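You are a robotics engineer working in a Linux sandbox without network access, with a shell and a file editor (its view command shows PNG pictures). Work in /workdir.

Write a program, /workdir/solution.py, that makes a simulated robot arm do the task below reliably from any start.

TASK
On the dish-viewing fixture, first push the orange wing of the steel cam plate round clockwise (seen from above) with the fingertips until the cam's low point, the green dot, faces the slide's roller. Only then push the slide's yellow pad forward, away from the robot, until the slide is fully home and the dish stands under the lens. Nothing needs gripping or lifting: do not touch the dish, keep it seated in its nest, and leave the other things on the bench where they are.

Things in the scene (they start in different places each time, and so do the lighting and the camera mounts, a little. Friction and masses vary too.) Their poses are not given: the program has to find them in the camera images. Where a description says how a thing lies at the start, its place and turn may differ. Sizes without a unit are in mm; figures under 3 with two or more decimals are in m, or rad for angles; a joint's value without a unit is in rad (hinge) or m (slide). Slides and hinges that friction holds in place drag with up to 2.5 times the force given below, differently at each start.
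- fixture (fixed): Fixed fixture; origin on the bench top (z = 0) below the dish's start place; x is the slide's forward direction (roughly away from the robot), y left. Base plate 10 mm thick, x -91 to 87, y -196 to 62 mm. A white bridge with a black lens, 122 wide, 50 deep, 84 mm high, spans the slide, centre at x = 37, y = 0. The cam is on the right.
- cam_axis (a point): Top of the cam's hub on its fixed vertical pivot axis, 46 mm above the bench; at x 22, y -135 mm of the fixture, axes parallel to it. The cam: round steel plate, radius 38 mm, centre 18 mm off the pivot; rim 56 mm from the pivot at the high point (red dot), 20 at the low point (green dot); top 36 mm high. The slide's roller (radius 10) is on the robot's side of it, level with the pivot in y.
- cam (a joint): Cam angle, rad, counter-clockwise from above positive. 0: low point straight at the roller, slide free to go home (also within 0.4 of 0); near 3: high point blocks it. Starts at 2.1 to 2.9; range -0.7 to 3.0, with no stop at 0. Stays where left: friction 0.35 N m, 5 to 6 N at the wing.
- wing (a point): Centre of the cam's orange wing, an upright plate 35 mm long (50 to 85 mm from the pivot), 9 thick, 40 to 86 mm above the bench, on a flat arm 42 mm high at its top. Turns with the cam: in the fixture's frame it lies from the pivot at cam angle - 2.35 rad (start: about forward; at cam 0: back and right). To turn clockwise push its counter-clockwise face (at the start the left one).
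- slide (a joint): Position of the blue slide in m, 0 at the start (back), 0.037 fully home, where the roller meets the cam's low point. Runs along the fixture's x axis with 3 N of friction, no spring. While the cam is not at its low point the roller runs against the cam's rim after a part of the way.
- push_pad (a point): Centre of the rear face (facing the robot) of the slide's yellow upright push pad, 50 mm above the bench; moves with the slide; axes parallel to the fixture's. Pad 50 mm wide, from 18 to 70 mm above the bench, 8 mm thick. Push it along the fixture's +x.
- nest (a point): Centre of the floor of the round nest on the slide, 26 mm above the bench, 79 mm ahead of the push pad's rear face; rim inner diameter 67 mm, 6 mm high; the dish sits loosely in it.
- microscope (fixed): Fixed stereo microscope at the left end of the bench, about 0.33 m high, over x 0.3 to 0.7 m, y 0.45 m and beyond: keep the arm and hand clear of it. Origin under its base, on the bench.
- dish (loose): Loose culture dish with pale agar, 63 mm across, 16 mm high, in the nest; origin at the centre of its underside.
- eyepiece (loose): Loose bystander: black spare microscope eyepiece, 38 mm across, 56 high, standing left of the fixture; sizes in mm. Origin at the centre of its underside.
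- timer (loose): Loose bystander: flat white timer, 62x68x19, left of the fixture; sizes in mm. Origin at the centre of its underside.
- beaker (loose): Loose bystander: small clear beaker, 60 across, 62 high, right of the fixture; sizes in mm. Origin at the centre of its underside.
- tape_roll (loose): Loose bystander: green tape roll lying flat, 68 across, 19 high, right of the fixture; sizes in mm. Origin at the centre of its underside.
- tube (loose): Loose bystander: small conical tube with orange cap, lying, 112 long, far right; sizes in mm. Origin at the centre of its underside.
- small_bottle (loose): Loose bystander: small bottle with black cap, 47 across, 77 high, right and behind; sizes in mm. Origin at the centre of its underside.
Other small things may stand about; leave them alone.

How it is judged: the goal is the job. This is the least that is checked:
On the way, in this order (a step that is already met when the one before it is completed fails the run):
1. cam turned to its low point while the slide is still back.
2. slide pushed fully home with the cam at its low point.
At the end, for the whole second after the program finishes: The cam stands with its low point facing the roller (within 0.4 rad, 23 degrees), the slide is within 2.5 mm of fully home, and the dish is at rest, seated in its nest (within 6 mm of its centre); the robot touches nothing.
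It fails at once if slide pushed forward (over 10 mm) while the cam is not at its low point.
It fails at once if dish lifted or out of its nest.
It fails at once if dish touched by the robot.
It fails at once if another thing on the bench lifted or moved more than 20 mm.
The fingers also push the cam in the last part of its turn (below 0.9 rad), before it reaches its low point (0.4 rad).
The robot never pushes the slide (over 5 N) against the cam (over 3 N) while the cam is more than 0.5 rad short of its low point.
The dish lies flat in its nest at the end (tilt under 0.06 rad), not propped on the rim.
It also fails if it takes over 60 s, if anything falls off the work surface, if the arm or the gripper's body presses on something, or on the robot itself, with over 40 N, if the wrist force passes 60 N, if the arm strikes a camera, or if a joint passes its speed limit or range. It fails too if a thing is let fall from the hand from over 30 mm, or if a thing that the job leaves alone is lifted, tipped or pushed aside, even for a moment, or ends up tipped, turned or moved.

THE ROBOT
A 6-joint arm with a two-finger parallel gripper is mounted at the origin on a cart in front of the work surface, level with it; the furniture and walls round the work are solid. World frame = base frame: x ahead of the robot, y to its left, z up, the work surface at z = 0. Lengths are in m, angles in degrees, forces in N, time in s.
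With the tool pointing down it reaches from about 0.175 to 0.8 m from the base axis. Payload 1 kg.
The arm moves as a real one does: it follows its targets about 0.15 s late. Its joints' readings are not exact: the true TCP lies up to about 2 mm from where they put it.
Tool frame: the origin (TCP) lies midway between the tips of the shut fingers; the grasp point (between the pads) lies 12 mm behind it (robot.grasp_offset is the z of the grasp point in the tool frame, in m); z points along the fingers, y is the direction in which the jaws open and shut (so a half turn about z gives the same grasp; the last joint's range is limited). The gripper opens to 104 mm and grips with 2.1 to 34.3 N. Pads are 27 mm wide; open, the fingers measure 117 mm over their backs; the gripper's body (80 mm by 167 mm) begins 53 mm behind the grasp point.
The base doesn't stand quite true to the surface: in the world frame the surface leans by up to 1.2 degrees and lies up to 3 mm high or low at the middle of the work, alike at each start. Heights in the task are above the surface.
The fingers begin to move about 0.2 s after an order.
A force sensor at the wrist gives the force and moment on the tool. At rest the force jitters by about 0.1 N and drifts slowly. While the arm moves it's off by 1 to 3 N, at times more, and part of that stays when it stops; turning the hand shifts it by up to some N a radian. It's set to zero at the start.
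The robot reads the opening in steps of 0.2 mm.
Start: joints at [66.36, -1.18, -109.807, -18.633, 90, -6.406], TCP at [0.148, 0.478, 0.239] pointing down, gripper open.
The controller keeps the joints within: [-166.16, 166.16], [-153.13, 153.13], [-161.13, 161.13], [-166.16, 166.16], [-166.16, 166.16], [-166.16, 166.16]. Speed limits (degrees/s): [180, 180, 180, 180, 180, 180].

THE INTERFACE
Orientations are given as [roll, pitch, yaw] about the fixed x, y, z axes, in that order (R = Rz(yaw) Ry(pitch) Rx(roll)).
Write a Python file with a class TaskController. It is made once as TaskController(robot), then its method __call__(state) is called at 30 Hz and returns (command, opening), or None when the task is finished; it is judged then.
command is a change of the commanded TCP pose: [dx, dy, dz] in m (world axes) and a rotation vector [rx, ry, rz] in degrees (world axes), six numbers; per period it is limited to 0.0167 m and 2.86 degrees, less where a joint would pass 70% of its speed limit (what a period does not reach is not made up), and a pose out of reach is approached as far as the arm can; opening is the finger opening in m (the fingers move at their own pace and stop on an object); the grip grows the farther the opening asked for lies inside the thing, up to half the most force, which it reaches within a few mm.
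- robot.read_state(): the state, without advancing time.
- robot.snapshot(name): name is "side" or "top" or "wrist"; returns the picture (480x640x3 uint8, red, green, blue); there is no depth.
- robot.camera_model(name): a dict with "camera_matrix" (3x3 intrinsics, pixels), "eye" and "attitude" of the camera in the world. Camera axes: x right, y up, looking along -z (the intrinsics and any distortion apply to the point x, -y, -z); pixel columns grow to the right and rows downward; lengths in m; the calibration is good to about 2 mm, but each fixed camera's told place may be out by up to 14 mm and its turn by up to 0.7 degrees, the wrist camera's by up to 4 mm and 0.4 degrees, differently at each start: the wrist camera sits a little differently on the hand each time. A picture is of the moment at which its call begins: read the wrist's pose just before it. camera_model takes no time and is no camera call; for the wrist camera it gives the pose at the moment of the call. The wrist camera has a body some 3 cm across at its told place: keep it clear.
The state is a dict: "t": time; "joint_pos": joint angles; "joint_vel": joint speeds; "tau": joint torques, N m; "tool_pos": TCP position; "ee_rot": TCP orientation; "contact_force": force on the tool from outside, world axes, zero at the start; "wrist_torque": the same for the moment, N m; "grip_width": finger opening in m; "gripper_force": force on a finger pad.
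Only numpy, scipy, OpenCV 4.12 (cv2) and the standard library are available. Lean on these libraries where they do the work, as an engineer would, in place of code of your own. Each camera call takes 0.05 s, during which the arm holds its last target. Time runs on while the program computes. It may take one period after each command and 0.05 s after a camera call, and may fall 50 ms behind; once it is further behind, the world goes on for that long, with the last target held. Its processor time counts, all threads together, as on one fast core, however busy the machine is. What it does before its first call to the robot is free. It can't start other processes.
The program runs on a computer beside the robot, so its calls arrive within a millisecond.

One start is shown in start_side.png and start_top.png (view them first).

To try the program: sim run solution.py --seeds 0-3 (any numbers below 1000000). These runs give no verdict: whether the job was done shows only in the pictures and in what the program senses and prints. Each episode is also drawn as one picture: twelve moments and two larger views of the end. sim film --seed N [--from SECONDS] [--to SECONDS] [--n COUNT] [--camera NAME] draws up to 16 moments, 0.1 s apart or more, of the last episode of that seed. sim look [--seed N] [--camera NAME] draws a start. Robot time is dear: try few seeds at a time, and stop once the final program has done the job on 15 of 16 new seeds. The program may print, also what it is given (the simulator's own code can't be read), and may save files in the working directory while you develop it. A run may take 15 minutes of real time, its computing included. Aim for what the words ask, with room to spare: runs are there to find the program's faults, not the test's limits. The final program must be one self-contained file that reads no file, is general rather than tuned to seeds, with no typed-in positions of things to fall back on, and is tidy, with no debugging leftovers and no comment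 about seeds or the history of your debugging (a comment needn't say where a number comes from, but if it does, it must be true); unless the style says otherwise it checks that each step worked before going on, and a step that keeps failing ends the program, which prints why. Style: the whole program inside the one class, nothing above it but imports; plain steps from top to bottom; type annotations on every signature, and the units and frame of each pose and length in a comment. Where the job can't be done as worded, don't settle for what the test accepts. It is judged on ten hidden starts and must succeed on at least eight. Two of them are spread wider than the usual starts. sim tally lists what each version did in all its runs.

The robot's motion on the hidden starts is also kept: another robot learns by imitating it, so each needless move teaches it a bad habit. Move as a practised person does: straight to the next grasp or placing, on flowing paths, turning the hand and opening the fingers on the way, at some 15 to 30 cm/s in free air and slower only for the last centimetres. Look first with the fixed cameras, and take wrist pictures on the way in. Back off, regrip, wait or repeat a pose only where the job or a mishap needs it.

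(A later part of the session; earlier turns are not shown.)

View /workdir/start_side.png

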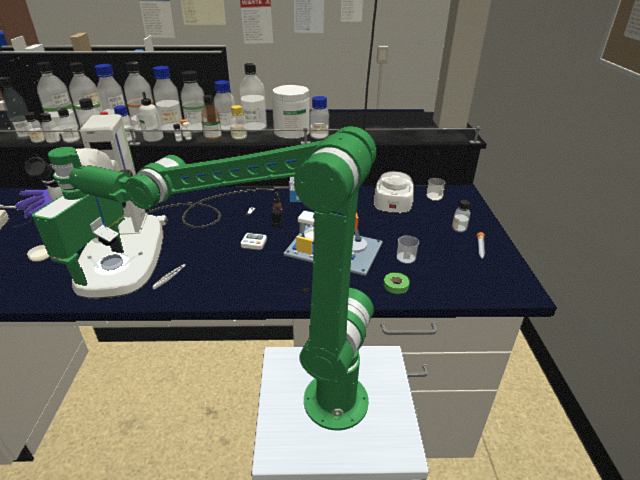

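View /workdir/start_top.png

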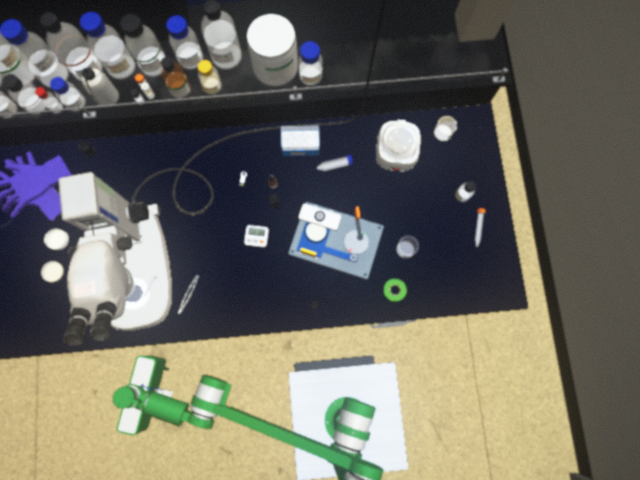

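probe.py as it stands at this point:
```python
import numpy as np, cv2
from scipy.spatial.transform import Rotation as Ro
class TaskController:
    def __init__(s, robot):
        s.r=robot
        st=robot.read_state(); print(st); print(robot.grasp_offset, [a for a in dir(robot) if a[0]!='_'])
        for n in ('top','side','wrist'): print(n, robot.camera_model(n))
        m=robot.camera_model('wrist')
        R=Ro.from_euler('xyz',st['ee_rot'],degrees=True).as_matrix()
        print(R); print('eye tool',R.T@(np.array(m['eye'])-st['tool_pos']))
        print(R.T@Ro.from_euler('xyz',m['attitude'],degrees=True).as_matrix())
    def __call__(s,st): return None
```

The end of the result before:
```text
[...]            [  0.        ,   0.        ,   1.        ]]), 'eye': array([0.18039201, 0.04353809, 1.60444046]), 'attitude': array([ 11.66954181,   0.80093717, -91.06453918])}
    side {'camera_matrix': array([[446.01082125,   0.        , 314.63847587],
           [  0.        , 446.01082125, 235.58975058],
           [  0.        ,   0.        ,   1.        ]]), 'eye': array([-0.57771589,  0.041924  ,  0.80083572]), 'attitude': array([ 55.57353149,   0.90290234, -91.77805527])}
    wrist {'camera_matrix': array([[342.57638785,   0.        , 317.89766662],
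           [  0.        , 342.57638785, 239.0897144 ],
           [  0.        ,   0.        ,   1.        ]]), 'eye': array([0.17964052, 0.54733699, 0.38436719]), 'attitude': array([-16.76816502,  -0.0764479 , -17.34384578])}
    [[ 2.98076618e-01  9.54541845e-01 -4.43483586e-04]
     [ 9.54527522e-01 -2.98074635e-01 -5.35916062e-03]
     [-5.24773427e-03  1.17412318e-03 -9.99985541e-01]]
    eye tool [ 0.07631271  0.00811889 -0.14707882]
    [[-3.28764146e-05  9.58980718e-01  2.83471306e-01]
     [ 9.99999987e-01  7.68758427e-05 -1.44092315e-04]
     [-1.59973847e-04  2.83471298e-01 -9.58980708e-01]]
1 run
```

```bash
cd /workdir; cat > probe.py <<'E'
import numpy as np, cv2, pickle, time
from scipy.spatial.transform import Rotation as Ro
class TaskController:
    def __init__(s, robot):
        s.r=robot; s.log=[]; s.pics=[]
        s.g=s.run()
    def snap(s,n):
        m=s.r.camera_model(n); st=s.r.read_state(); im=s.r.snapshot(n); s.pics.append((n,m,st,im)); return m,im
    def go(s,p,yaw,T,via=None,every=0):
        p0=s.p.copy(); R0=s.R; R1=Ro.from_euler('xyz',[180,0,yaw],degrees=True); rv=(R1*R0.inv()).as_rotvec(degrees=True)
        via=(p0+p)/2 if via is None else via
        N=int(T*30); u0=0
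        for i in range(1,N+1):
            u=i/N; u=u*u*(3-2*u)
            q=(1-u)**2*p0+2*u*(1-u)*via+u*u*p
            d=q-s.p; s.p=q
            yield np.r_[d,rv*(u-u0)],0.0
            u0=u
            if every and i%every==0 and i>N/2: s.snap('wrist')
        s.R=R1
    def wait(s,n):
        for i in range(n): yield np.zeros(6),0.0
    def run(s):
        st=s.r.read_state(); s.p=st['tool_pos'].copy(); s.R=Ro.from_euler('xyz',st['ee_rot'],degrees=True)
        m,im=s.snap('top'); s.snap('wrist')
        hsv=cv2.cvtColor(im,cv2.COLOR_RGB2HSV)
        k=cv2.inRange(hsv,(8,150,170),(19,255,255)); k[:160]=0;k[290:]=0;k[:,:230]=0;k[:,430:]=0
        n,l,stt,c=cv2.connectedComponentsWithStats(k); u=c[1+np.argmax(stt[1:,4])]
        d=np.linalg.inv(m['camera_matrix'])@[u[0],u[1],1]; d=Ro.from_euler('xyz',m['attitude'],degrees=True).apply(d*[1,-1,-1])
        w=m['eye']+d*(0.07-m['eye'][2])/d[2]; print(w)
        yield from s.go(np.array([w[0]-.07,w[1]+.04,.2]),10,3,np.array([.22,.15,.24]),10)
        yield from s.wait(15); s.snap('wrist'); s.snap('side')
        yield from s.go(np.array([w[0]-.02,w[1]+.02,.13]),10,1)
        yield from s.wait(15); s.snap('wrist'); s.snap('side')
        yield from s.go(np.array([w[0]-.12,w[1]+.06,.12]),-80,2)
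        yield from s.wait(15); s.snap('wrist'); s.snap('side')
        pickle.dump((s.pics,s.log),open('d/p.pkl','wb'))
    def __call__(s,st):
        s.log.append((st,getattr(s,'p',None)))
        return next(s.g,None)
E
sim run probe.py --seeds 2; python3 -c "
import pickle,cv2,numpy as np
P,L=pickle.load(open('d/p.pkl','rb'))
W=[p[3] for p in P if p[0]=='wrist'][-6:]
cv2.imwrite('z.png',np.vstack([np.hstack(W[:3]),np.hstack(W[3:])])[...,::-1])
S=[cv2.resize(p[3][100:300,220:420],None,fx=3,fy=3,interpolation=cv2.INTER_CUBIC) for p in P if p[0]=='side']
cv2.imwrite('z2.png',np.hstack(S)[...,::-1])
np.set_printoptions(precision=4,suppress=True,linewidth=200)
for st,p in L[1::6]: print(round(st['t'],2),st['tool_pos'],(st['tool_pos']-p)*1000,st['ee_rot'].round(1),st['contact_force'].round(1),st['grip_width'])
"
```

View /workdir/z.png

View /workdir/z2.png

```text
seed 2: ran (9.45 s)
  peaks (forces smoothed over 0.04 s; joint_speed as a share of its limit): {'wrist_N': 1.97, 'joint_speed': 0.39}
  printed:
    [ 0.66778102 -0.0479599   0.07      ]
seed 2 drawn, picture: /workdir/pics/film_2_2.png
1 run
0.13 [0.1491 0.4761 0.2377] [-0.0458  0.2444  0.0263] [179.9   0.3  72.7] [ 0.  -0.  -0.1] 0.103797
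0.33 [0.149  0.475  0.2397] [-2.5922 10.0288  1.9477] [-179.9   -0.    72.5] [-0.1  0.3 -0.2] 0.10054800000000001
0.53 [0.151  0.46   0.2393] [-7.0336 20.2669  1.4683] [-179.9   -0.1   71.2] [0.2 0.2 0.1] 0.049077
0.73 [0.1593 0.4316 0.2394] [-10.1663  28.1647   1.6988] [-180.    -0.1   68.4] [ 0.  -0.3 -0.1] 0.002736
0.93 [0.1725 0.3931 0.2393] [-14.211   33.9866   2.2323] [-180.    -0.1   64.4] [-0.6 -0.4 -0. ] 0.000513
1.13 [0.1922 0.3475 0.2386] [-18.8425  37.584    2.8386] [-180.    -0.2   59.6] [-0.  -0.9  1. ] 0.000513
1.33 [0.219  0.2981 0.2371] [-23.8995  39.2334   3.4018] [-180.    -0.2   54.2] [ 0.  -1.  -1.6] 0.000513
1.53 [0.2531 0.2476 0.2346] [-28.986   39.214    3.9417] [180.   -0.3  48.2] [ 0.3  0.6 -1.9] 0.000513
1.73 [0.2937 0.198  0.2309] [-34.2503  37.3974   4.1726] [180.   -0.2  42. ] [-0.2 -0.6 -0.5] 0.000513
1.98 [0.3425 0.1485 0.2256] [-36.0246  31.2594   3.4947] [180.   -0.1  35.3] [-1.5  0.4 -0.6] 0.000513
2.23 [0.4029 0.0997 0.2205] [-28.4566  20.324    3.5036] [-179.9   -0.2   28.2] [ 0.3  0.2 -0.6] 0.000513
2.43 [0.4447 0.0725 0.2166] [-38.3665  24.6455   4.7293] [180.   -0.2  24. ] [-1.1 -0.   0.3] 0.000513
2.68 [0.5    0.0384 0.211 ] [-29.8046  15.3614   3.9274] [-179.9   -0.2   18.3] [-1.2  0.2 -0.3] 0.000513
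2.88 [0.5384 0.0204 0.2073] [-28.7566  15.1047   4.0913] [180.   -0.2  15. ] [-1.2  0.5 -0.4] 0.000513
3.13 [0.5738 0.0022 0.2036] [-17.2443   7.3154   2.9241] [180.   -0.3  11.7] [ 0.1 -0.2  0.4] 0.000513
3.38 [ 0.5935 -0.0048  0.2015] [-4.2508  3.2035  1.4685] [-179.9   -0.3   10.3] [-0.  -0.3  0.2] 0.000513
3.58 [ 0.5964 -0.0063  0.201 ] [-1.4064  1.6294  1.0107] [-179.9   -0.3   10.1] [-0.2 -0.4  0.1] 0.000513
3.78 [ 0.5967 -0.0065  0.2009] [-1.091   1.4998  0.9029] [179.9  -0.3  10.1] [-0.4 -0.2  0.2] 0.000513
4.08 [ 0.597  -0.0064  0.2005] [-3.1695  2.58    3.9265] [-179.9   -0.3   10.1] [-0.  -0.4  0.3] 0.000513
4.28 [ 0.6024 -0.0086  0.1934] [-8.3472  4.5774 11.527 ] [-179.9   -0.3   10.1] [0.3 0.3 0.5] 0.000513
4.48 [ 0.6141 -0.0134  0.1767] [-11.1478   5.5504  15.1577] [-179.9   -0.3   10.1] [-0.9  0.4  0.8] 0.000513
4.68 [ 0.6283 -0.0192  0.1564] [-10.6697   5.2453  14.0925] [-179.9   -0.3   10.1] [-0.4 -0.5  0.9] 0.000513
4.88 [ 0.6404 -0.0241  0.1392] [-6.7013  3.5908  8.3369] [-179.9   -0.2   10.1] [ 0.5 -0.6  0.4] 0.000513
5.08 [ 0.646  -0.0263  0.1317] [-1.7689  1.6764  1.7169] [-179.9   -0.3   10.1] [ 0.  -0.2 -0.5] 0.000513
5.28 [ 0.6469 -0.0265  0.1312] [-0.864   1.4861  1.1766] [-179.9   -0.3   10.1] [-0.3 -0.3  0.3] 0.000513
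5.58 [ 0.6469 -0.0265  0.131 ] [-0.7795  1.459   0.9833] [-179.9   -0.3   10.1] [-0.4 -0.   0.3] 0.000513
5.78 [ 0.6469 -0.0265  0.1309] [ 2.853  -0.0141  1.2355] [-179.9   -0.4    9.3] [-0.  -0.1  0.7] 0.000513
5.98 [ 0.6414 -0.0252  0.1295] [ 5.7051 -2.0733  0.6679] [-179.9   -0.3    4.7] [ 0.2 -0.2 -0.1] 0.000513
6.18 [ 0.6322 -0.0216  0.1286] [ 8.1841 -3.146   0.9636] [-179.9   -0.3   -3.6] [-0.1  0.5  0. ] 0.000513
6.38 [ 0.62   -0.0167  0.1274] [ 9.8155 -3.7485  1.2003] [-179.9   -0.3  -14.6] [-0.3  0.1 -0.8] 0.000513
6.58 [ 0.6058 -0.011   0.1261] [10.5662 -4.0007  1.3493] [-179.9   -0.3  -27.4] [ 0.7 -0.7 -0.6] 0.000513
6.78 [ 0.591  -0.005   0.1247] [10.4462 -3.8942  1.4118] [-179.9   -0.3  -40.9] [ 0.6  0.1 -0.6] 0.000513
6.98 [0.5768 0.0008 0.1233] [ 9.447  -3.4443  1.3728] [-180.    -0.3  -53.8] [ 0.5 -0.7  0.6] 0.000513
7.18 [0.5642 0.0058 0.1221] [ 7.5674 -2.6653  1.2301] [-180.    -0.3  -65.1] [ 0.1 -0.2  0.2] 0.000513
7.38 [0.5546 0.0097 0.1212] [ 4.8146 -1.5428  0.9891] [-180.    -0.3  -73.8] [-0.5  0.1 -0.1] 0.000513
7.58 [0.549  0.0119 0.1207] [ 1.264  -0.1039  0.6533] [-180.    -0.3  -78.7] [ 0.1 -0.3  0.5] 0.000513
7.78 [0.5473 0.0124 0.1207] [-0.442   0.4079  0.6939] [-180.    -0.4  -79.8] [-0.4 -0.1 -0.2] 0.000513
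7.98 [0.547  0.013  0.1208] [-0.7835  0.9594  0.8384] [-180.    -0.4  -79.9] [-0.1 -0.1 -0.1] 0.000513
```

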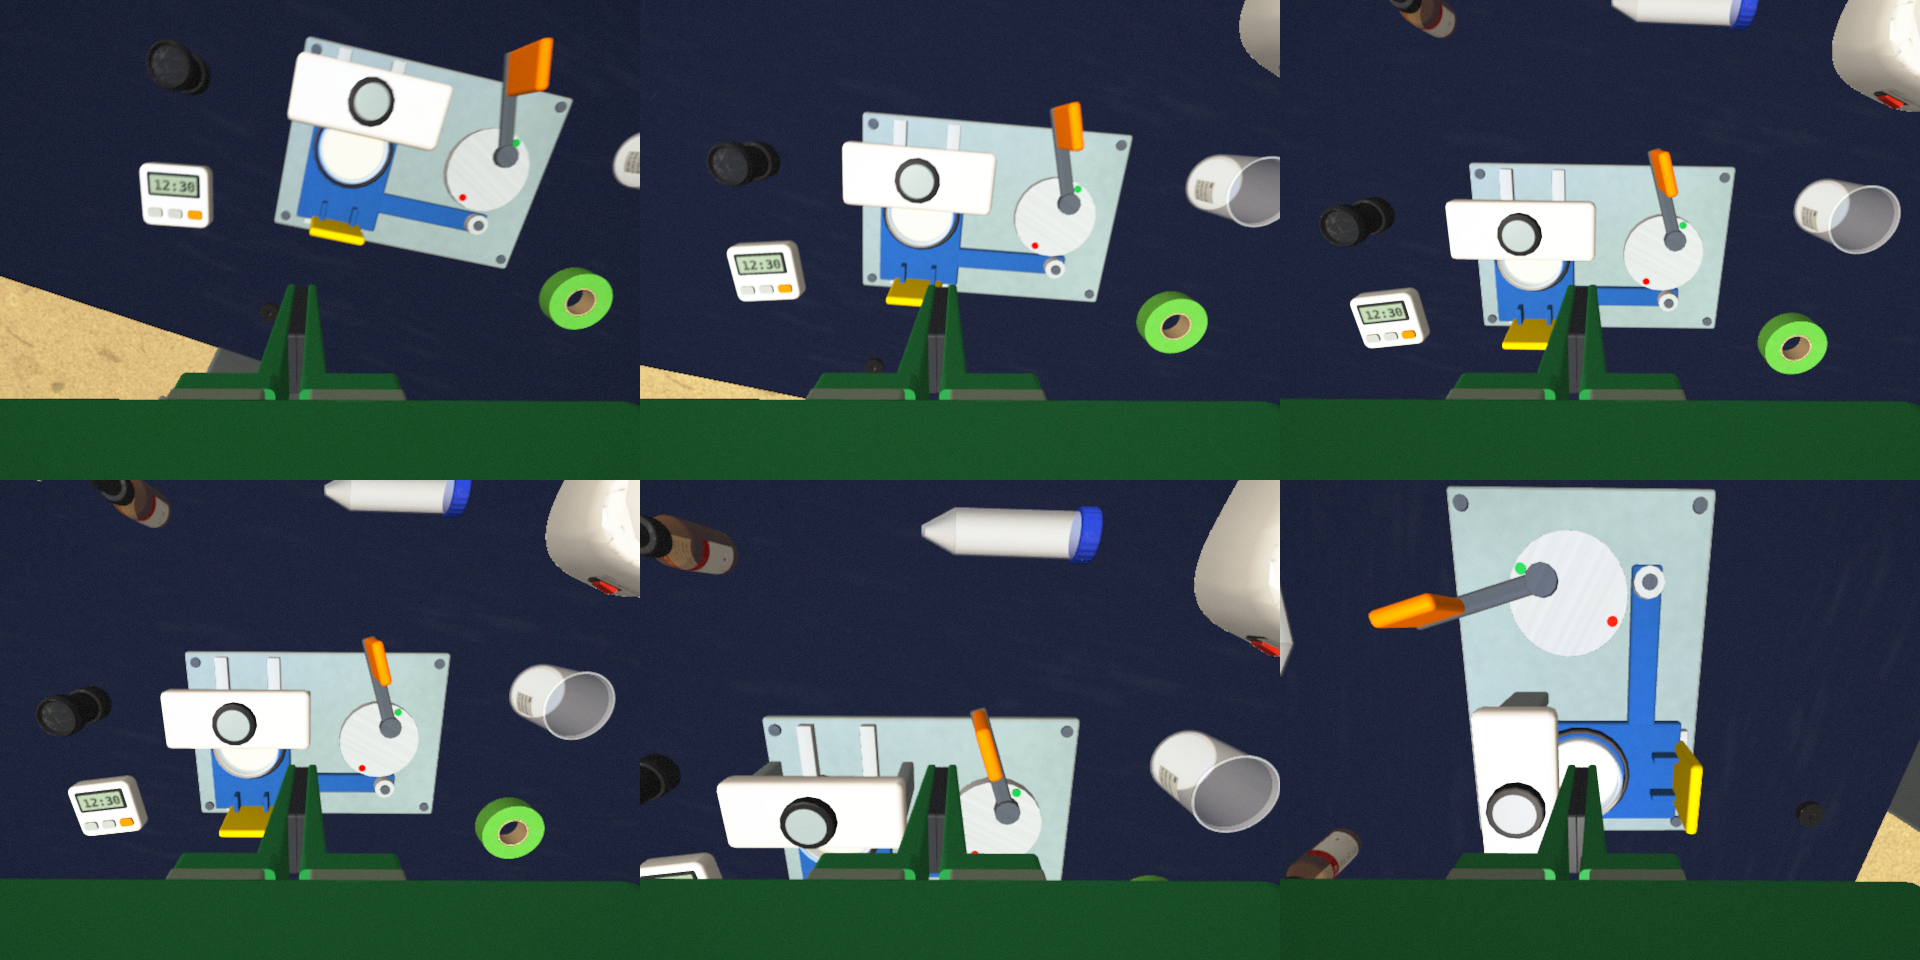

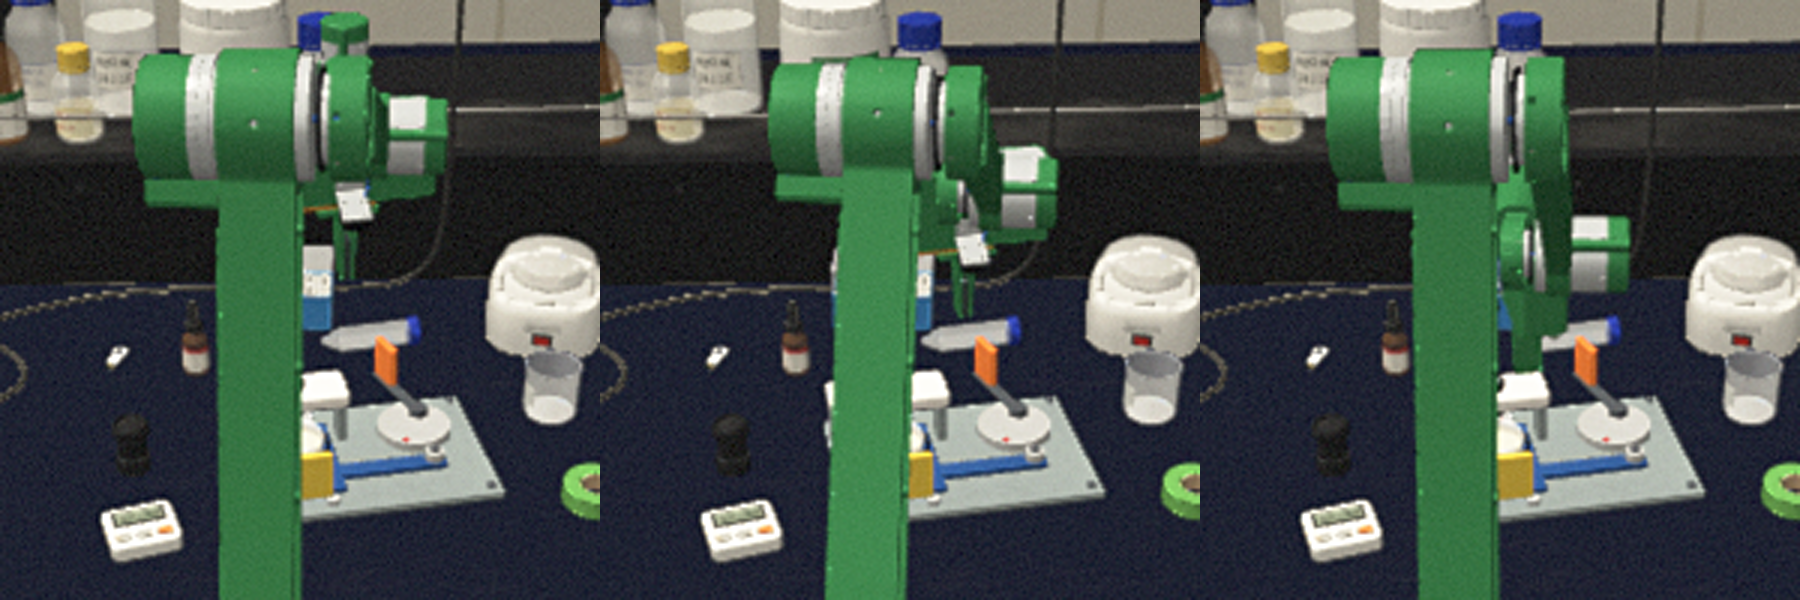

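```bash
cd /workdir; cat > solution.py <<'E'
from collections.abc import Generator
from typing import Any

import cv2
import numpy as np
from scipy.interpolate import BSpline
from scipy.ndimage import map_coordinates
from scipy.optimize import least_squares
from scipy.spatial.transform import Rotation


class TaskController:
    """Turns the cam to its low point with the shut fingertips, then pushes the slide home.

    Lengths are in m, angles in rad, speeds in m/s and forces in N unless a comment says otherwise.
    World frame: the robot's base. Fixture frame: origin on the bench below the dish's start
    place, x along the slide, y left, z up. A hand pose is [x, y, z, yaw] of the TCP, pointing
    down. A waypoint is a hand pose followed by the speed allowed there.
    """

    Command = tuple[np.ndarray, float]  # TCP change (m, degrees; world axes), finger opening (m)
    Step = Generator[Command, None, Any]

    # The fixture (m, fixture frame).
    PLATE_X = (-0.091, 0.087)
    PLATE_Y = (-0.196, 0.062)
    PLATE_TOP = 0.010
    BRIDGE_CORNER = np.array([0.062, -0.061])  # the corner nearest to the wing
    PIVOT = np.array([0.022, -0.135])
    CAM_TOP = 0.036
    RED_DOT_RADIUS = 0.049  # from the pivot
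    WING_RADIUS = 0.0675  # from the pivot to the wing's centre
    WING_HALF_THICKNESS = 0.0045
    WING_AT_LOW_POINT = -2.35  # rad, the wing's bearing from the pivot at cam angle 0
    PAD_X = -0.079  # the pad's rear face with the slide back
    SLIDE_TRAVEL = 0.037

    # Half sizes of the shut fingers where they meet the top edge of wing or pad (m, tool frame).
    FINGER_HALF_X = 0.0135
    FINGER_HALF_Y = 0.0085

    # TCP heights (m, fixture frame).
    WING_PUSH_Z = 0.063
    PAD_PUSH_Z = 0.050
    CLEAR_Z = 0.112  # passes over wing and bridge
    VIEW_Z = 0.200

    # Motion.
    PERIOD = 1 / 30  # s
    FREE_SPEED = 0.28
    NEAR_SPEED = 0.10
    TURN_RATE = 1.2  # rad/s
    ACCELERATION = 0.7  # m/s^2

    # Checks.
    KNOCK_FORCE = 22.0  # more than wing or slide need
    HOME_FORCE = 14.0  # more than the slide's friction
    CAM_TOLERANCE = 0.25  # rad
    HOME_TOLERANCE = 0.006  # m, the error allowed in the estimate of where home is
    TRIES = 3

    def __init__(self, robot: Any) -> None:
        cv2.setNumThreads(1)
        self.robot = robot
        self.state = robot.read_state()
        # Commanded hand pose (m, rad; world frame) and its speed along the path.
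        self.hand = np.append(self.state["tool_pos"], np.radians(self.state["ee_rot"][2]))
        self.speed = 0.0
        # Fixture pose [x, y, z, roll, pitch, yaw] (m, rad; world frame), found in the pictures.
        self.fixture = np.zeros(6)
        self.steps = self.job()

    def __call__(self, state: dict) -> Command | None:
        self.state = state
        try:
            return next(self.steps, None)
        except RuntimeError as reason:
            print(f"Stopped: {reason}")
            return None

    # ---------------------------------------------------------------- the job

    def job(self) -> Step:
        # 1. Find the fixture with the top camera.
        cam = self.look_from_top()

        # 2. Fly in, shutting the fingers, and measure fixture and cam on the way.
        yield from self.fly_in(cam)
        cam = yield from self.look_from_wrist()

        # 3. Push the wing round; check the cam on the way over to the pad.
        for _ in range(self.TRIES):
            yield from self.push_wing(cam)
            yield from self.cross_over()
            cam = yield from self.look_from_wrist()
            if cam < self.CAM_TOLERANCE:
                break
        if abs(cam) > self.CAM_TOLERANCE:
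            raise RuntimeError(f"the cam stands {cam:.2f} rad from its low point")

        # 4. Push the slide until it stops at home, then draw the fingers away.
        for _ in range(self.TRIES):
            home = yield from self.push_slide()
            yield from self.leave_pad()
            if home:
                break
        else:
            raise RuntimeError("the slide does not come to a stop at its home position")
        yield from self.settle()
        print(f"Done: cam {cam:+.2f} rad from its low point, slide home.")

    def fly_in(self, cam: float) -> Step:
        """Swings round the microscope and passes where the wrist camera sees the whole plate."""
        yaw = cam + self.WING_AT_LOW_POINT
        way = self.to_world([  # fixture frame
            [-0.130, -0.040, self.VIEW_Z + 0.025, yaw, self.FREE_SPEED],
            [-0.035, -0.075, self.VIEW_Z, yaw, 0.20],
        ])
        # World frame: first sideways, as the microscope stands straight ahead of the start.
        x, y, z, start_yaw = self.hand
        swing = [x + 0.06, y - 0.22, z, (start_yaw + way[0, 3]) / 2, self.FREE_SPEED]
        yield from self.glide(np.vstack([swing, way]), flow_on=True)

    def push_wing(self, cam: float) -> Step:
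        """Comes down beside the wing's counter-clockwise face and sweeps it to the low point."""
        start = cam + self.WING_AT_LOW_POINT
        # The hand starts square to the wing and ends square to the pad.
        start_yaw, end_yaw = max(start, -np.pi / 2), -np.pi / 2

        # The gap left to the wing (m) shrinks where the bridge's corner is close.
        corner = self.BRIDGE_CORNER - self.PIVOT
        room = np.linalg.norm(corner) * np.sin(min(np.arctan2(*corner[::-1]) - start, 1.0))
        gap = min(0.012, (room - self.WING_HALF_THICKNESS) / 2 - self.FINGER_HALF_Y)

        x, y = self.beside_wing(start, start_yaw, gap)
        way = [  # fixture frame
            [x, y, self.CLEAR_Z + 0.035, start_yaw, 0.20],
            [x, y, self.CLEAR_Z - 0.015, start_yaw, self.NEAR_SPEED],
            [x, y, self.WING_PUSH_Z + 0.010, start_yaw, 0.07],
            [x, y, self.WING_PUSH_Z, start_yaw, 0.05],
        ]
        for share in np.linspace(0.0, 1.0, 17):
            bearing = start + share * (self.WING_AT_LOW_POINT - start)
            yaw = start_yaw + share * (end_yaw - start_yaw)
            speed = 0.05 if share in (0.0, 1.0) else self.NEAR_SPEED
            way.append([*self.beside_wing(bearing, yaw, 0.0), self.WING_PUSH_Z, yaw, speed])
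        if (yield from self.glide(self.to_world(way), force_limit=self.KNOCK_FORCE)):
            yield from self.settle(0.1)
        else:
            print("The fingers met too much force at the wing; looking again.")

    def beside_wing(self, bearing: float, yaw: float, gap: float) -> np.ndarray:
        """TCP x, y (m, fixture frame) that leaves the gap to a wing lying at this bearing."""
        skew = yaw - bearing
        reach = self.FINGER_HALF_X * abs(np.sin(skew)) + self.FINGER_HALF_Y * abs(np.cos(skew))
        along = np.array([np.cos(bearing), np.sin(bearing)])
        across = np.array([-along[1], along[0]])
        return self.PIVOT + self.WING_RADIUS * along + (
            self.WING_HALF_THICKNESS + reach + gap) * across

    def cross_over(self) -> Step:
        """Lifts off the wing and heads for the pad, to where the wrist camera sees the cam."""
        here = self.to_fixture(self.hand[:3])
        outward = here[:2] - self.PIVOT
        x, y = here[:2] + 0.006 * np.array([-outward[1], outward[0]]) / np.linalg.norm(outward)
        yaw, end_yaw = self.hand[3] - self.fixture[5], -np.pi / 2
        way = [  # fixture frame
            [x, y, here[2] + 0.005, yaw, self.NEAR_SPEED],
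            [x, y, self.CLEAR_Z - 0.020, yaw, 0.18],
            [x, y, self.CLEAR_Z + 0.015, yaw, 0.20],
            [-0.050, -0.125, self.CLEAR_Z + 0.020, end_yaw, self.FREE_SPEED],
            [-0.075, -0.070, self.CLEAR_Z + 0.010, end_yaw, 0.20],
        ]
        yield from self.glide(self.to_world(way), flow_on=True)

    def push_slide(self) -> Step:
        """Comes down behind the pad and pushes it; returns whether it stopped at home."""
        touch = self.PAD_X - self.FINGER_HALF_Y  # TCP x (m, fixture frame) at first contact
        home = touch + self.SLIDE_TRAVEL
        yaw = -np.pi / 2
        way = [  # fixture frame
            [touch - 0.016, -0.010, self.CLEAR_Z - 0.010, yaw, 0.18],
            [touch - 0.016, 0.0, self.PAD_PUSH_Z + 0.015, yaw, self.NEAR_SPEED],
            [touch - 0.014, 0.0, self.PAD_PUSH_Z, yaw, 0.07],
            [touch, 0.0, self.PAD_PUSH_Z, yaw, 0.05],
            [home - 0.012, 0.0, self.PAD_PUSH_Z, yaw, 0.06],
            [home - 0.005, 0.0, self.PAD_PUSH_Z, yaw, 0.015],
        ]
        if not (yield from self.glide(self.to_world(way), self.KNOCK_FORCE, flow_on=True)):
            return False
        creep = [[home + 0.010, 0.0, self.PAD_PUSH_Z, yaw, 0.015]]
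        stopped = not (yield from self.glide(self.to_world(creep), self.HOME_FORCE))
        reached = self.to_fixture(self.state["tool_pos"])[0]
        return stopped and abs(reached - home) < self.HOME_TOLERANCE

    def leave_pad(self) -> Step:
        """Draws the fingers back from the pad and up."""
        x, y, z = self.to_fixture(self.hand[:3])
        way = [  # fixture frame
            [x - 0.015, y, z + 0.003, -np.pi / 2, self.NEAR_SPEED],
            [x - 0.025, y, max(z + 0.010, self.CLEAR_Z - 0.020), -np.pi / 2, 0.18],
        ]
        yield from self.glide(self.to_world(way))

    # ---------------------------------------------------------------- motion

    def glide(self, way: np.ndarray, force_limit: float = np.inf, flow_on: bool = False) -> Step:
        """Follows the world waypoints, rounding their corners; False if the force cut it short.

        With flow_on the hand keeps its speed at the end, for the next path to take over.
        """
        points = np.vstack([np.append(self.hand, way[0, 4]), way])
        degree = min(2, len(way))
        knots = np.pad(np.linspace(0, 1, len(points) - degree + 1), degree, mode="edge")
        path = BSpline(knots, points, degree)(np.linspace(0, 1, 400))

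        # Fastest speed along the path that keeps the limits on turn rate and acceleration.
        moves = np.diff(path, axis=0)
        lengths = np.linalg.norm(moves[:, :3], axis=1) + 1e-9
        distance = np.append(0.0, np.cumsum(lengths))
        turning = self.TURN_RATE * lengths / (np.abs(moves[:, 3]) + 1e-12)
        limit = np.append(self.speed, np.minimum(path[1:, 4], turning))
        if not flow_on:
            limit[-1] = 0.0
        ramp = 2 * self.ACCELERATION * distance
        speed = np.sqrt(np.minimum(
            np.minimum.accumulate(limit**2 - ramp) + ramp,
            np.minimum.accumulate((limit**2 + ramp)[::-1])[::-1] - ramp).clip(0.0))
        times = np.append(0.0, np.cumsum(2 * lengths / (speed[1:] + speed[:-1])))

        for time in np.linspace(0, times[-1], int(np.ceil(times[-1] / self.PERIOD)) + 1)[1:]:
            if np.linalg.norm(self.state["contact_force"]) > force_limit:
                self.speed = 0.0
                return False
            pose = np.array([np.interp(time, times, column) for column in path.T[:4]])
            change, self.hand = pose - self.hand, pose
            yield np.array([*change[:3], 0.0, 0.0, np.degrees(change[3])]), 0.0
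        self.speed = speed[-1]
        return True

    def settle(self, seconds: float = 0.2) -> Step:
        """Holds the target while the lagging arm catches up."""
        self.speed = 0.0
        for _ in range(round(seconds / self.PERIOD)):
            yield np.zeros(6), 0.0

    def to_world(self, way: list) -> np.ndarray:
        """Waypoints from the fixture frame into the world frame."""
        world = np.array(way, dtype=float)
        world[:, :3] = self.place(self.fixture, world[:, :3])
        world[:, 3] += self.fixture[5]
        return world

    def to_fixture(self, point: np.ndarray) -> np.ndarray:
        """Points (m) from the world frame into the fixture frame."""
        return Rotation.from_euler("xyz", self.fixture[3:]).inv().apply(point - self.fixture[:3])

    @staticmethod
    def place(pose: np.ndarray, points: np.ndarray) -> np.ndarray:
        """World positions (m) of points given in the frame of a fixture at this pose."""
        return Rotation.from_euler("xyz", pose[3:]).apply(points) + pose[:3]

    # ---------------------------------------------------------------- vision

    def look_from_top(self) -> float:
        """Finds the fixture anywhere within reach; returns a rough cam angle (rad)."""
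        for _ in range(self.TRIES):
            camera = self.camera(self.robot.camera_model("top"))
            image = self.robot.snapshot("top")
            reach_centre = np.array([0.5, 0.0])  # m, world frame
            if self.match_plate(image, camera, reach_centre, 0.5, np.radians(range(-60, 61, 5))):
                if self.fit_plate(image, camera, height_doubt=0.001):
                    cam = self.read_wing(image, camera)
                    if cam is not None:
                        return cam
        raise RuntimeError("the top camera does not show the fixture and its wing")

    def look_from_wrist(self) -> Step:
        """Refines the fixture pose and returns the cam angle (rad); rises if the view is poor."""
        for _ in range(self.TRIES):
            state = self.robot.read_state()
            model = self.robot.camera_model("wrist")
            image = self.robot.snapshot("wrist")
            camera = self.camera(self.align_with_fingers(image, model, state))
            known = self.fixture.copy()
            middle = self.place(known, [np.mean(self.PLATE_X), np.mean(self.PLATE_Y), 0.0])
            yaws = known[5] + np.radians([-3, 0, 3])
            if self.match_plate(image, camera, middle[:2], 0.21, yaws):
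                if self.fit_plate(image, camera, height_doubt=0.02):
                    cam = self.read_red_dot(image, camera)
                    if cam is not None:
                        return cam
            self.fixture = known
            yaw = self.hand[3] - known[5]
            above = np.array([0.0, -0.075]) - 0.03 * np.array([np.cos(yaw), np.sin(yaw)])
            height = max(self.VIEW_Z, self.to_fixture(self.hand[:3])[2] + 0.02)
            yield from self.glide(self.to_world([[*above, height, yaw, 0.20]]))
            yield from self.settle()
        raise RuntimeError("the wrist camera does not show the plate and the cam's red dot")

    @staticmethod
    def camera(model: dict) -> np.ndarray:
        """The 3x4 matrix that projects world points (m) to pixels."""
        axes = Rotation.from_euler("xyz", model["attitude"], degrees=True).as_matrix() * [1, -1, -1]
        return model["camera_matrix"] @ axes.T @ np.column_stack([np.eye(3), -model["eye"]])

    @staticmethod
    def project(camera: np.ndarray, points: np.ndarray) -> np.ndarray:
        """Pixels [column, row] of world points (m)."""
        pixels = points @ camera[:, :3].T + camera[:, 3]
        return pixels[..., :2] / pixels[..., 2:]

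    def plane_map(self, camera: np.ndarray, pose: np.ndarray, height: float) -> np.ndarray:
        """Homography to pixels from x, y (m) on the plane at this height in the pose's frame."""
        axes = Rotation.from_euler("xyz", pose[3:]).as_matrix()
        plane = np.column_stack([axes[:, :2], self.place(pose, [0.0, 0.0, height])])
        return camera @ np.vstack([plane, [0.0, 0.0, 1.0]])

    def align_with_fingers(self, image: np.ndarray, model: dict, state: dict) -> dict:
        """Corrects the wrist camera's place along the jaws' direction by the shut fingers' image."""
        tool = Rotation.from_euler("xyz", state["ee_rot"], degrees=True)
        # A line across the fingers' front edges, 20 mm above the tips (m, tool frame).
        across = np.linspace(-0.018, 0.018, 145)
        line = np.column_stack([
            np.full_like(across, self.FINGER_HALF_X), across, np.full_like(across, -0.020)])
        pixels = self.project(self.camera(model), tool.apply(line) + state["tool_pos"])
        colours = cv2.remap(image, pixels[None].astype(np.float32), None, cv2.INTER_LINEAR)
        hsv = cv2.cvtColor(colours, cv2.COLOR_RGB2HSV)
        green = across[cv2.inRange(hsv, (55, 110, 20), (85, 255, 255))[0] > 0]
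        if len(green) == 0 or abs(np.ptp(green) / 2 - self.FINGER_HALF_Y) > 0.002:
            return model
        offset = (green.min() + green.max()) / 2
        return {**model, "eye": model["eye"] - tool.apply([0.0, offset, 0.0])}

    def match_plate(self, image: np.ndarray, camera: np.ndarray, centre: np.ndarray,
                    half_span: float, yaws: np.ndarray) -> bool:
        """Sets a rough fixture pose by matching a sketch of it round a world x, y (m)."""
        cell, margin = 0.004, 0.016  # m
        corner = np.array([self.PLATE_X[0], self.PLATE_Y[0]]) - margin  # fixture frame
        x, y = np.meshgrid(np.arange(corner[0], self.PLATE_X[1] + margin, cell),
                           np.arange(corner[1], self.PLATE_Y[1] + margin, cell))
        sketch = np.full((*x.shape, 3), (30, 32, 55), np.uint8)  # the dark bench
        for (x0, x1), (y0, y1), colour in (  # m, fixture frame
            (self.PLATE_X, self.PLATE_Y, (160, 180, 190)),
            ((-0.080, -0.035), (-0.040, 0.040), (35, 90, 190)),  # slide
            ((-0.056, -0.036), (-0.145, -0.040), (35, 90, 190)),  # the roller's arm
        ):
            sketch[(x > x0) & (x < x1) & (y > y0) & (y < y1)] = colour

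        size = round(2 * half_span / cell)
        grid = np.array([[cell, 0, -half_span], [0, cell, -half_span], [0, 0, 1]])
        smooth = cv2.blur(image, (3, 3))
        best = 0.0
        for yaw in yaws:
            pose = np.array([*centre, self.fixture[2], 0.0, 0.0, yaw])
            plan = cv2.warpPerspective(smooth, self.plane_map(camera, pose, self.PLATE_TOP) @ grid,
                                       (size, size), flags=cv2.INTER_LINEAR | cv2.WARP_INVERSE_MAP)
            _, score, _, spot = cv2.minMaxLoc(cv2.matchTemplate(plan, sketch, cv2.TM_CCOEFF_NORMED))
            if score > best:
                origin = np.array(spot) * cell - half_span - corner
                best, self.fixture = score, np.append(self.place(pose, [*origin, 0.0]), pose[3:])
        return best > 0.4

    def fit_plate(self, image: np.ndarray, camera: np.ndarray, height_doubt: float) -> bool:
        """Refines the fixture pose by the plate's bright edges against the dark bench."""
        (x0, x1), (y0, y1) = self.PLATE_X, self.PLATE_Y
        corners = np.array([[x0, y0], [x1, y0], [x1, y1], [x0, y1], [x0, y0]])
        corners = np.column_stack([corners, np.full(5, self.PLATE_TOP)])
        per_edge = 30
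        points = np.concatenate([np.linspace(a, b, per_edge + 2)[1:-1]
                                 for a, b in zip(corners, corners[1:])])  # fixture frame
        outward = np.repeat([[0, -1, 0], [1, 0, 0], [0, 1, 0], [-1, 0, 0]], per_edge, axis=0)
        grey = cv2.GaussianBlur(cv2.cvtColor(image, cv2.COLOR_RGB2GRAY).astype(float), (3, 3), 0)
        prior = np.array([*self.fixture[:3], 0.0, 0.0, self.fixture[5]])
        doubt = np.array([0.02, 0.02, height_doubt, height_doubt, height_doubt, 0.1])  # m, rad

        for search in (0.012, 0.005):  # m to either side of the edge
            # The steepest fall in brightness on a short line across the edge at each point.
            offsets = np.linspace(-search, search, 41)
            lines = self.project(camera, self.place(
                self.fixture, (points[:, None] + offsets[:, None] * outward[:, None]).reshape(-1, 3)
            )).reshape(len(points), -1, 2)
            profiles = map_coordinates(grey, [lines[..., 1], lines[..., 0]], order=1, cval=np.nan)
            edges = lines[np.arange(len(points)), np.gradient(profiles, axis=1).argmin(axis=1)]
            seen = profiles[:, :10].mean(axis=1) > 1.5 * profiles[:, -10:].mean(axis=1)
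            along = self.project(camera, self.place(
                self.fixture, points + 0.001 * np.cross([0, 0, 1], outward))) - lines[:, 20]
            normals = along[:, ::-1] * [1, -1] / np.linalg.norm(along, axis=1, keepdims=True)

            def misfit(pose: np.ndarray) -> np.ndarray:
                pixels = self.project(camera, self.place(pose, points))
                return np.append(((pixels - edges) * normals).sum(axis=1)[seen],
                                 (pose - prior) / doubt)

            fit = least_squares(misfit, self.fixture, loss="cauchy", x_scale=0.01, max_nfev=12)
            self.fixture = fit.x

        on_edge = np.zeros(len(points), bool)
        on_edge[seen] = np.abs(fit.fun[:-6]) < 1.5  # pixels
        return np.count_nonzero(on_edge.reshape(4, -1).sum(axis=1) >= 5) >= 3

    def blobs(self, mask: np.ndarray, camera: np.ndarray,
              height: float) -> list[tuple[int, float, float]]:
        """Area (pixels), radius (m) and bearing (rad) from the pivot of blobs at this height."""
        _, _, stats, centres = cv2.connectedComponentsWithStats(mask)
        if len(centres) < 2:
            return []
        to_plane = np.linalg.inv(self.plane_map(camera, self.fixture, height))
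        x, y = (cv2.perspectiveTransform(centres[None, 1:], to_plane)[0] - self.PIVOT).T
        return list(zip(stats[1:, cv2.CC_STAT_AREA], np.hypot(x, y), np.arctan2(y, x)))

    def read_wing(self, image: np.ndarray, camera: np.ndarray) -> float | None:
        """The cam angle (rad) from the orange wing, if it shows."""
        hsv = cv2.cvtColor(image, cv2.COLOR_RGB2HSV)
        orange = cv2.inRange(hsv, (4, 110, 90), (22, 255, 255))
        found = [(area, bearing) for area, radius, bearing in self.blobs(orange, camera, 0.070)
                 if area >= 8 and abs(radius - self.WING_RADIUS) < 0.025]
        return max(found)[1] - self.WING_AT_LOW_POINT if found else None

    def read_red_dot(self, image: np.ndarray, camera: np.ndarray) -> float | None:
        """The cam angle (rad) from the red dot, which lies at that bearing, if it shows."""
        red, green, blue = cv2.split(image.astype(np.int16))
        mask = (red - green > 0.4 * red) & (red > 80) & (green - blue < 0.15 * red)
        found = [(area, bearing)
                 for area, radius, bearing in self.blobs(mask.astype(np.uint8), camera, self.CAM_TOP)
                 if area >= 10 and abs(radius - self.RED_DOT_RADIUS) < 0.005]
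        return (max(found)[1] + 2.0) % (2 * np.pi) - 2.0 if found else None
E
cat > off.py <<'E'
import pickle,cv2,numpy as np,time,sys
from solution import TaskController as T
np.set_printoptions(precision=4,suppress=True,linewidth=200)
P,L=pickle.load(open('d/p.pkl','rb'))
class R:
    def read_state(s): return s.p[2]
    def camera_model(s,n): return s.p[1]
    def snapshot(s,n): return s.p[3]
r=R(); r.p=P[0]; c=T(r)
t=time.process_time(); print(c.look_from_top(),c.fixture,time.process_time()-t)
f0=c.fixture.copy(); out=[]
for p in [p for p in P if p[0]=='wrist'][-7:]:
    r.p=p; c.fixture=f0.copy(); t=time.process_time()
    g=c.look_from_wrist()
    try: next(g); res='FAIL'
    except StopIteration as e: res=e.value
    t=time.process_time()-t
    m=c.align_with_fingers(p[3],p[1],p[2]); cam=c.camera(m)
    red, green, blue = cv2.split(p[3].astype(np.int16))
    mask = (red - green > 0.4 * red) & (red > 80) & (green - blue < 0.15 * red)
    print(res,c.fixture,round(t,3),(m['eye']-p[1]['eye'])*1000,[np.round(b,4) for b in c.blobs(mask.astype(np.uint8),cam,.036) if b[1]<.1 and b[0]>5])
    im=cv2.resize(p[3],None,fx=2,fy=2,interpolation=cv2.INTER_CUBIC)
    def poly(pts): cv2.polylines(im,[((c.project(cam,c.place(c.fixture,np.array(pts)))*2+.5)*8).astype(np.int32)],True,(255,0,255),1,cv2.LINE_AA,3)
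    def rect(x0,x1,y0,y1,z): poly([[x0,y0,z],[x1,y0,z],[x1,y1,z],[x0,y1,z]])
    rect(-.091,.087,-.196,.062,.01); rect(.012,.062,-.061,.061,.084); rect(-.079,-.071,-.025,.025,.07)
    if res!='FAIL':
        a=res-2.35; poly([[.022+u*np.cos(a)-v*np.sin(a),-.135+u*np.sin(a)+v*np.cos(a),.086] for u,v in((.05,-.0045),(.085,-.0045),(.085,.0045),(.05,.0045))])
    out.append(im[:800,200:1180])
cv2.imwrite('z.png',np.vstack([np.hstack([out[2],out[4]]),np.hstack(out[5:7])])[...,::-1])
E
python3 off.py
```

View /workdir/z.png

```text
2.63372256047545 [ 0.5551  0.0534  0.0233  0.     -0.0001  0.1694] 1.039766132
2.6579617472782004 [ 0.5481  0.0482  0.0089  0.0246 -0.0124  0.166 ] 0.22 [-0.3821  0.6453  0.0009] [array([41.    ,  0.0511,  2.658 ])]
2.6711252104407723 [ 0.5476  0.0461  0.0005  0.0001 -0.0131  0.1682] 0.136 [-0.275   0.6978  0.0007] [array([ 8.    ,  0.0968, -0.0981]), array([ 6.    ,  0.0892, -0.1349]), array([ 6.    ,  0.076 , -0.2149]), array([38.    ,  0.0499,  2.6711])]
2.671127403134917 [ 0.547   0.0467 -0.0001  0.0034 -0.0154  0.1686] 0.065 [-0.2487  0.9686  0.0003] [array([6.    , 0.0877, 0.0726]), array([ 6.    ,  0.0723, -0.0186]), array([32.    ,  0.0509,  2.6711])]
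2.671369087842 [ 0.5463  0.0473 -0.0002  0.0036 -0.0153  0.1694] 0.092 [-0.1614  0.86    0.0007] [array([33.    ,  0.051 ,  2.6714])]
2.6718901924800083 [ 0.5458  0.0475 -0.0006 -0.0012 -0.013   0.1712] 0.124 [-0.154   0.8613  0.0014] [array([31.    ,  0.0508,  2.6719])]
2.662189087797578 [ 0.5461  0.0481 -0.0004 -0.0055 -0.0178  0.1699] 0.133 [-0.1536  0.8614  0.0009] [array([11.    ,  0.0494,  2.6622])]
2.9181423462806126 [0.5416 0.065  0.0077 0.0528 0.     0.1877] 0.063 [0. 0. 0.] [array([88.    ,  0.0456,  2.9181])]
```

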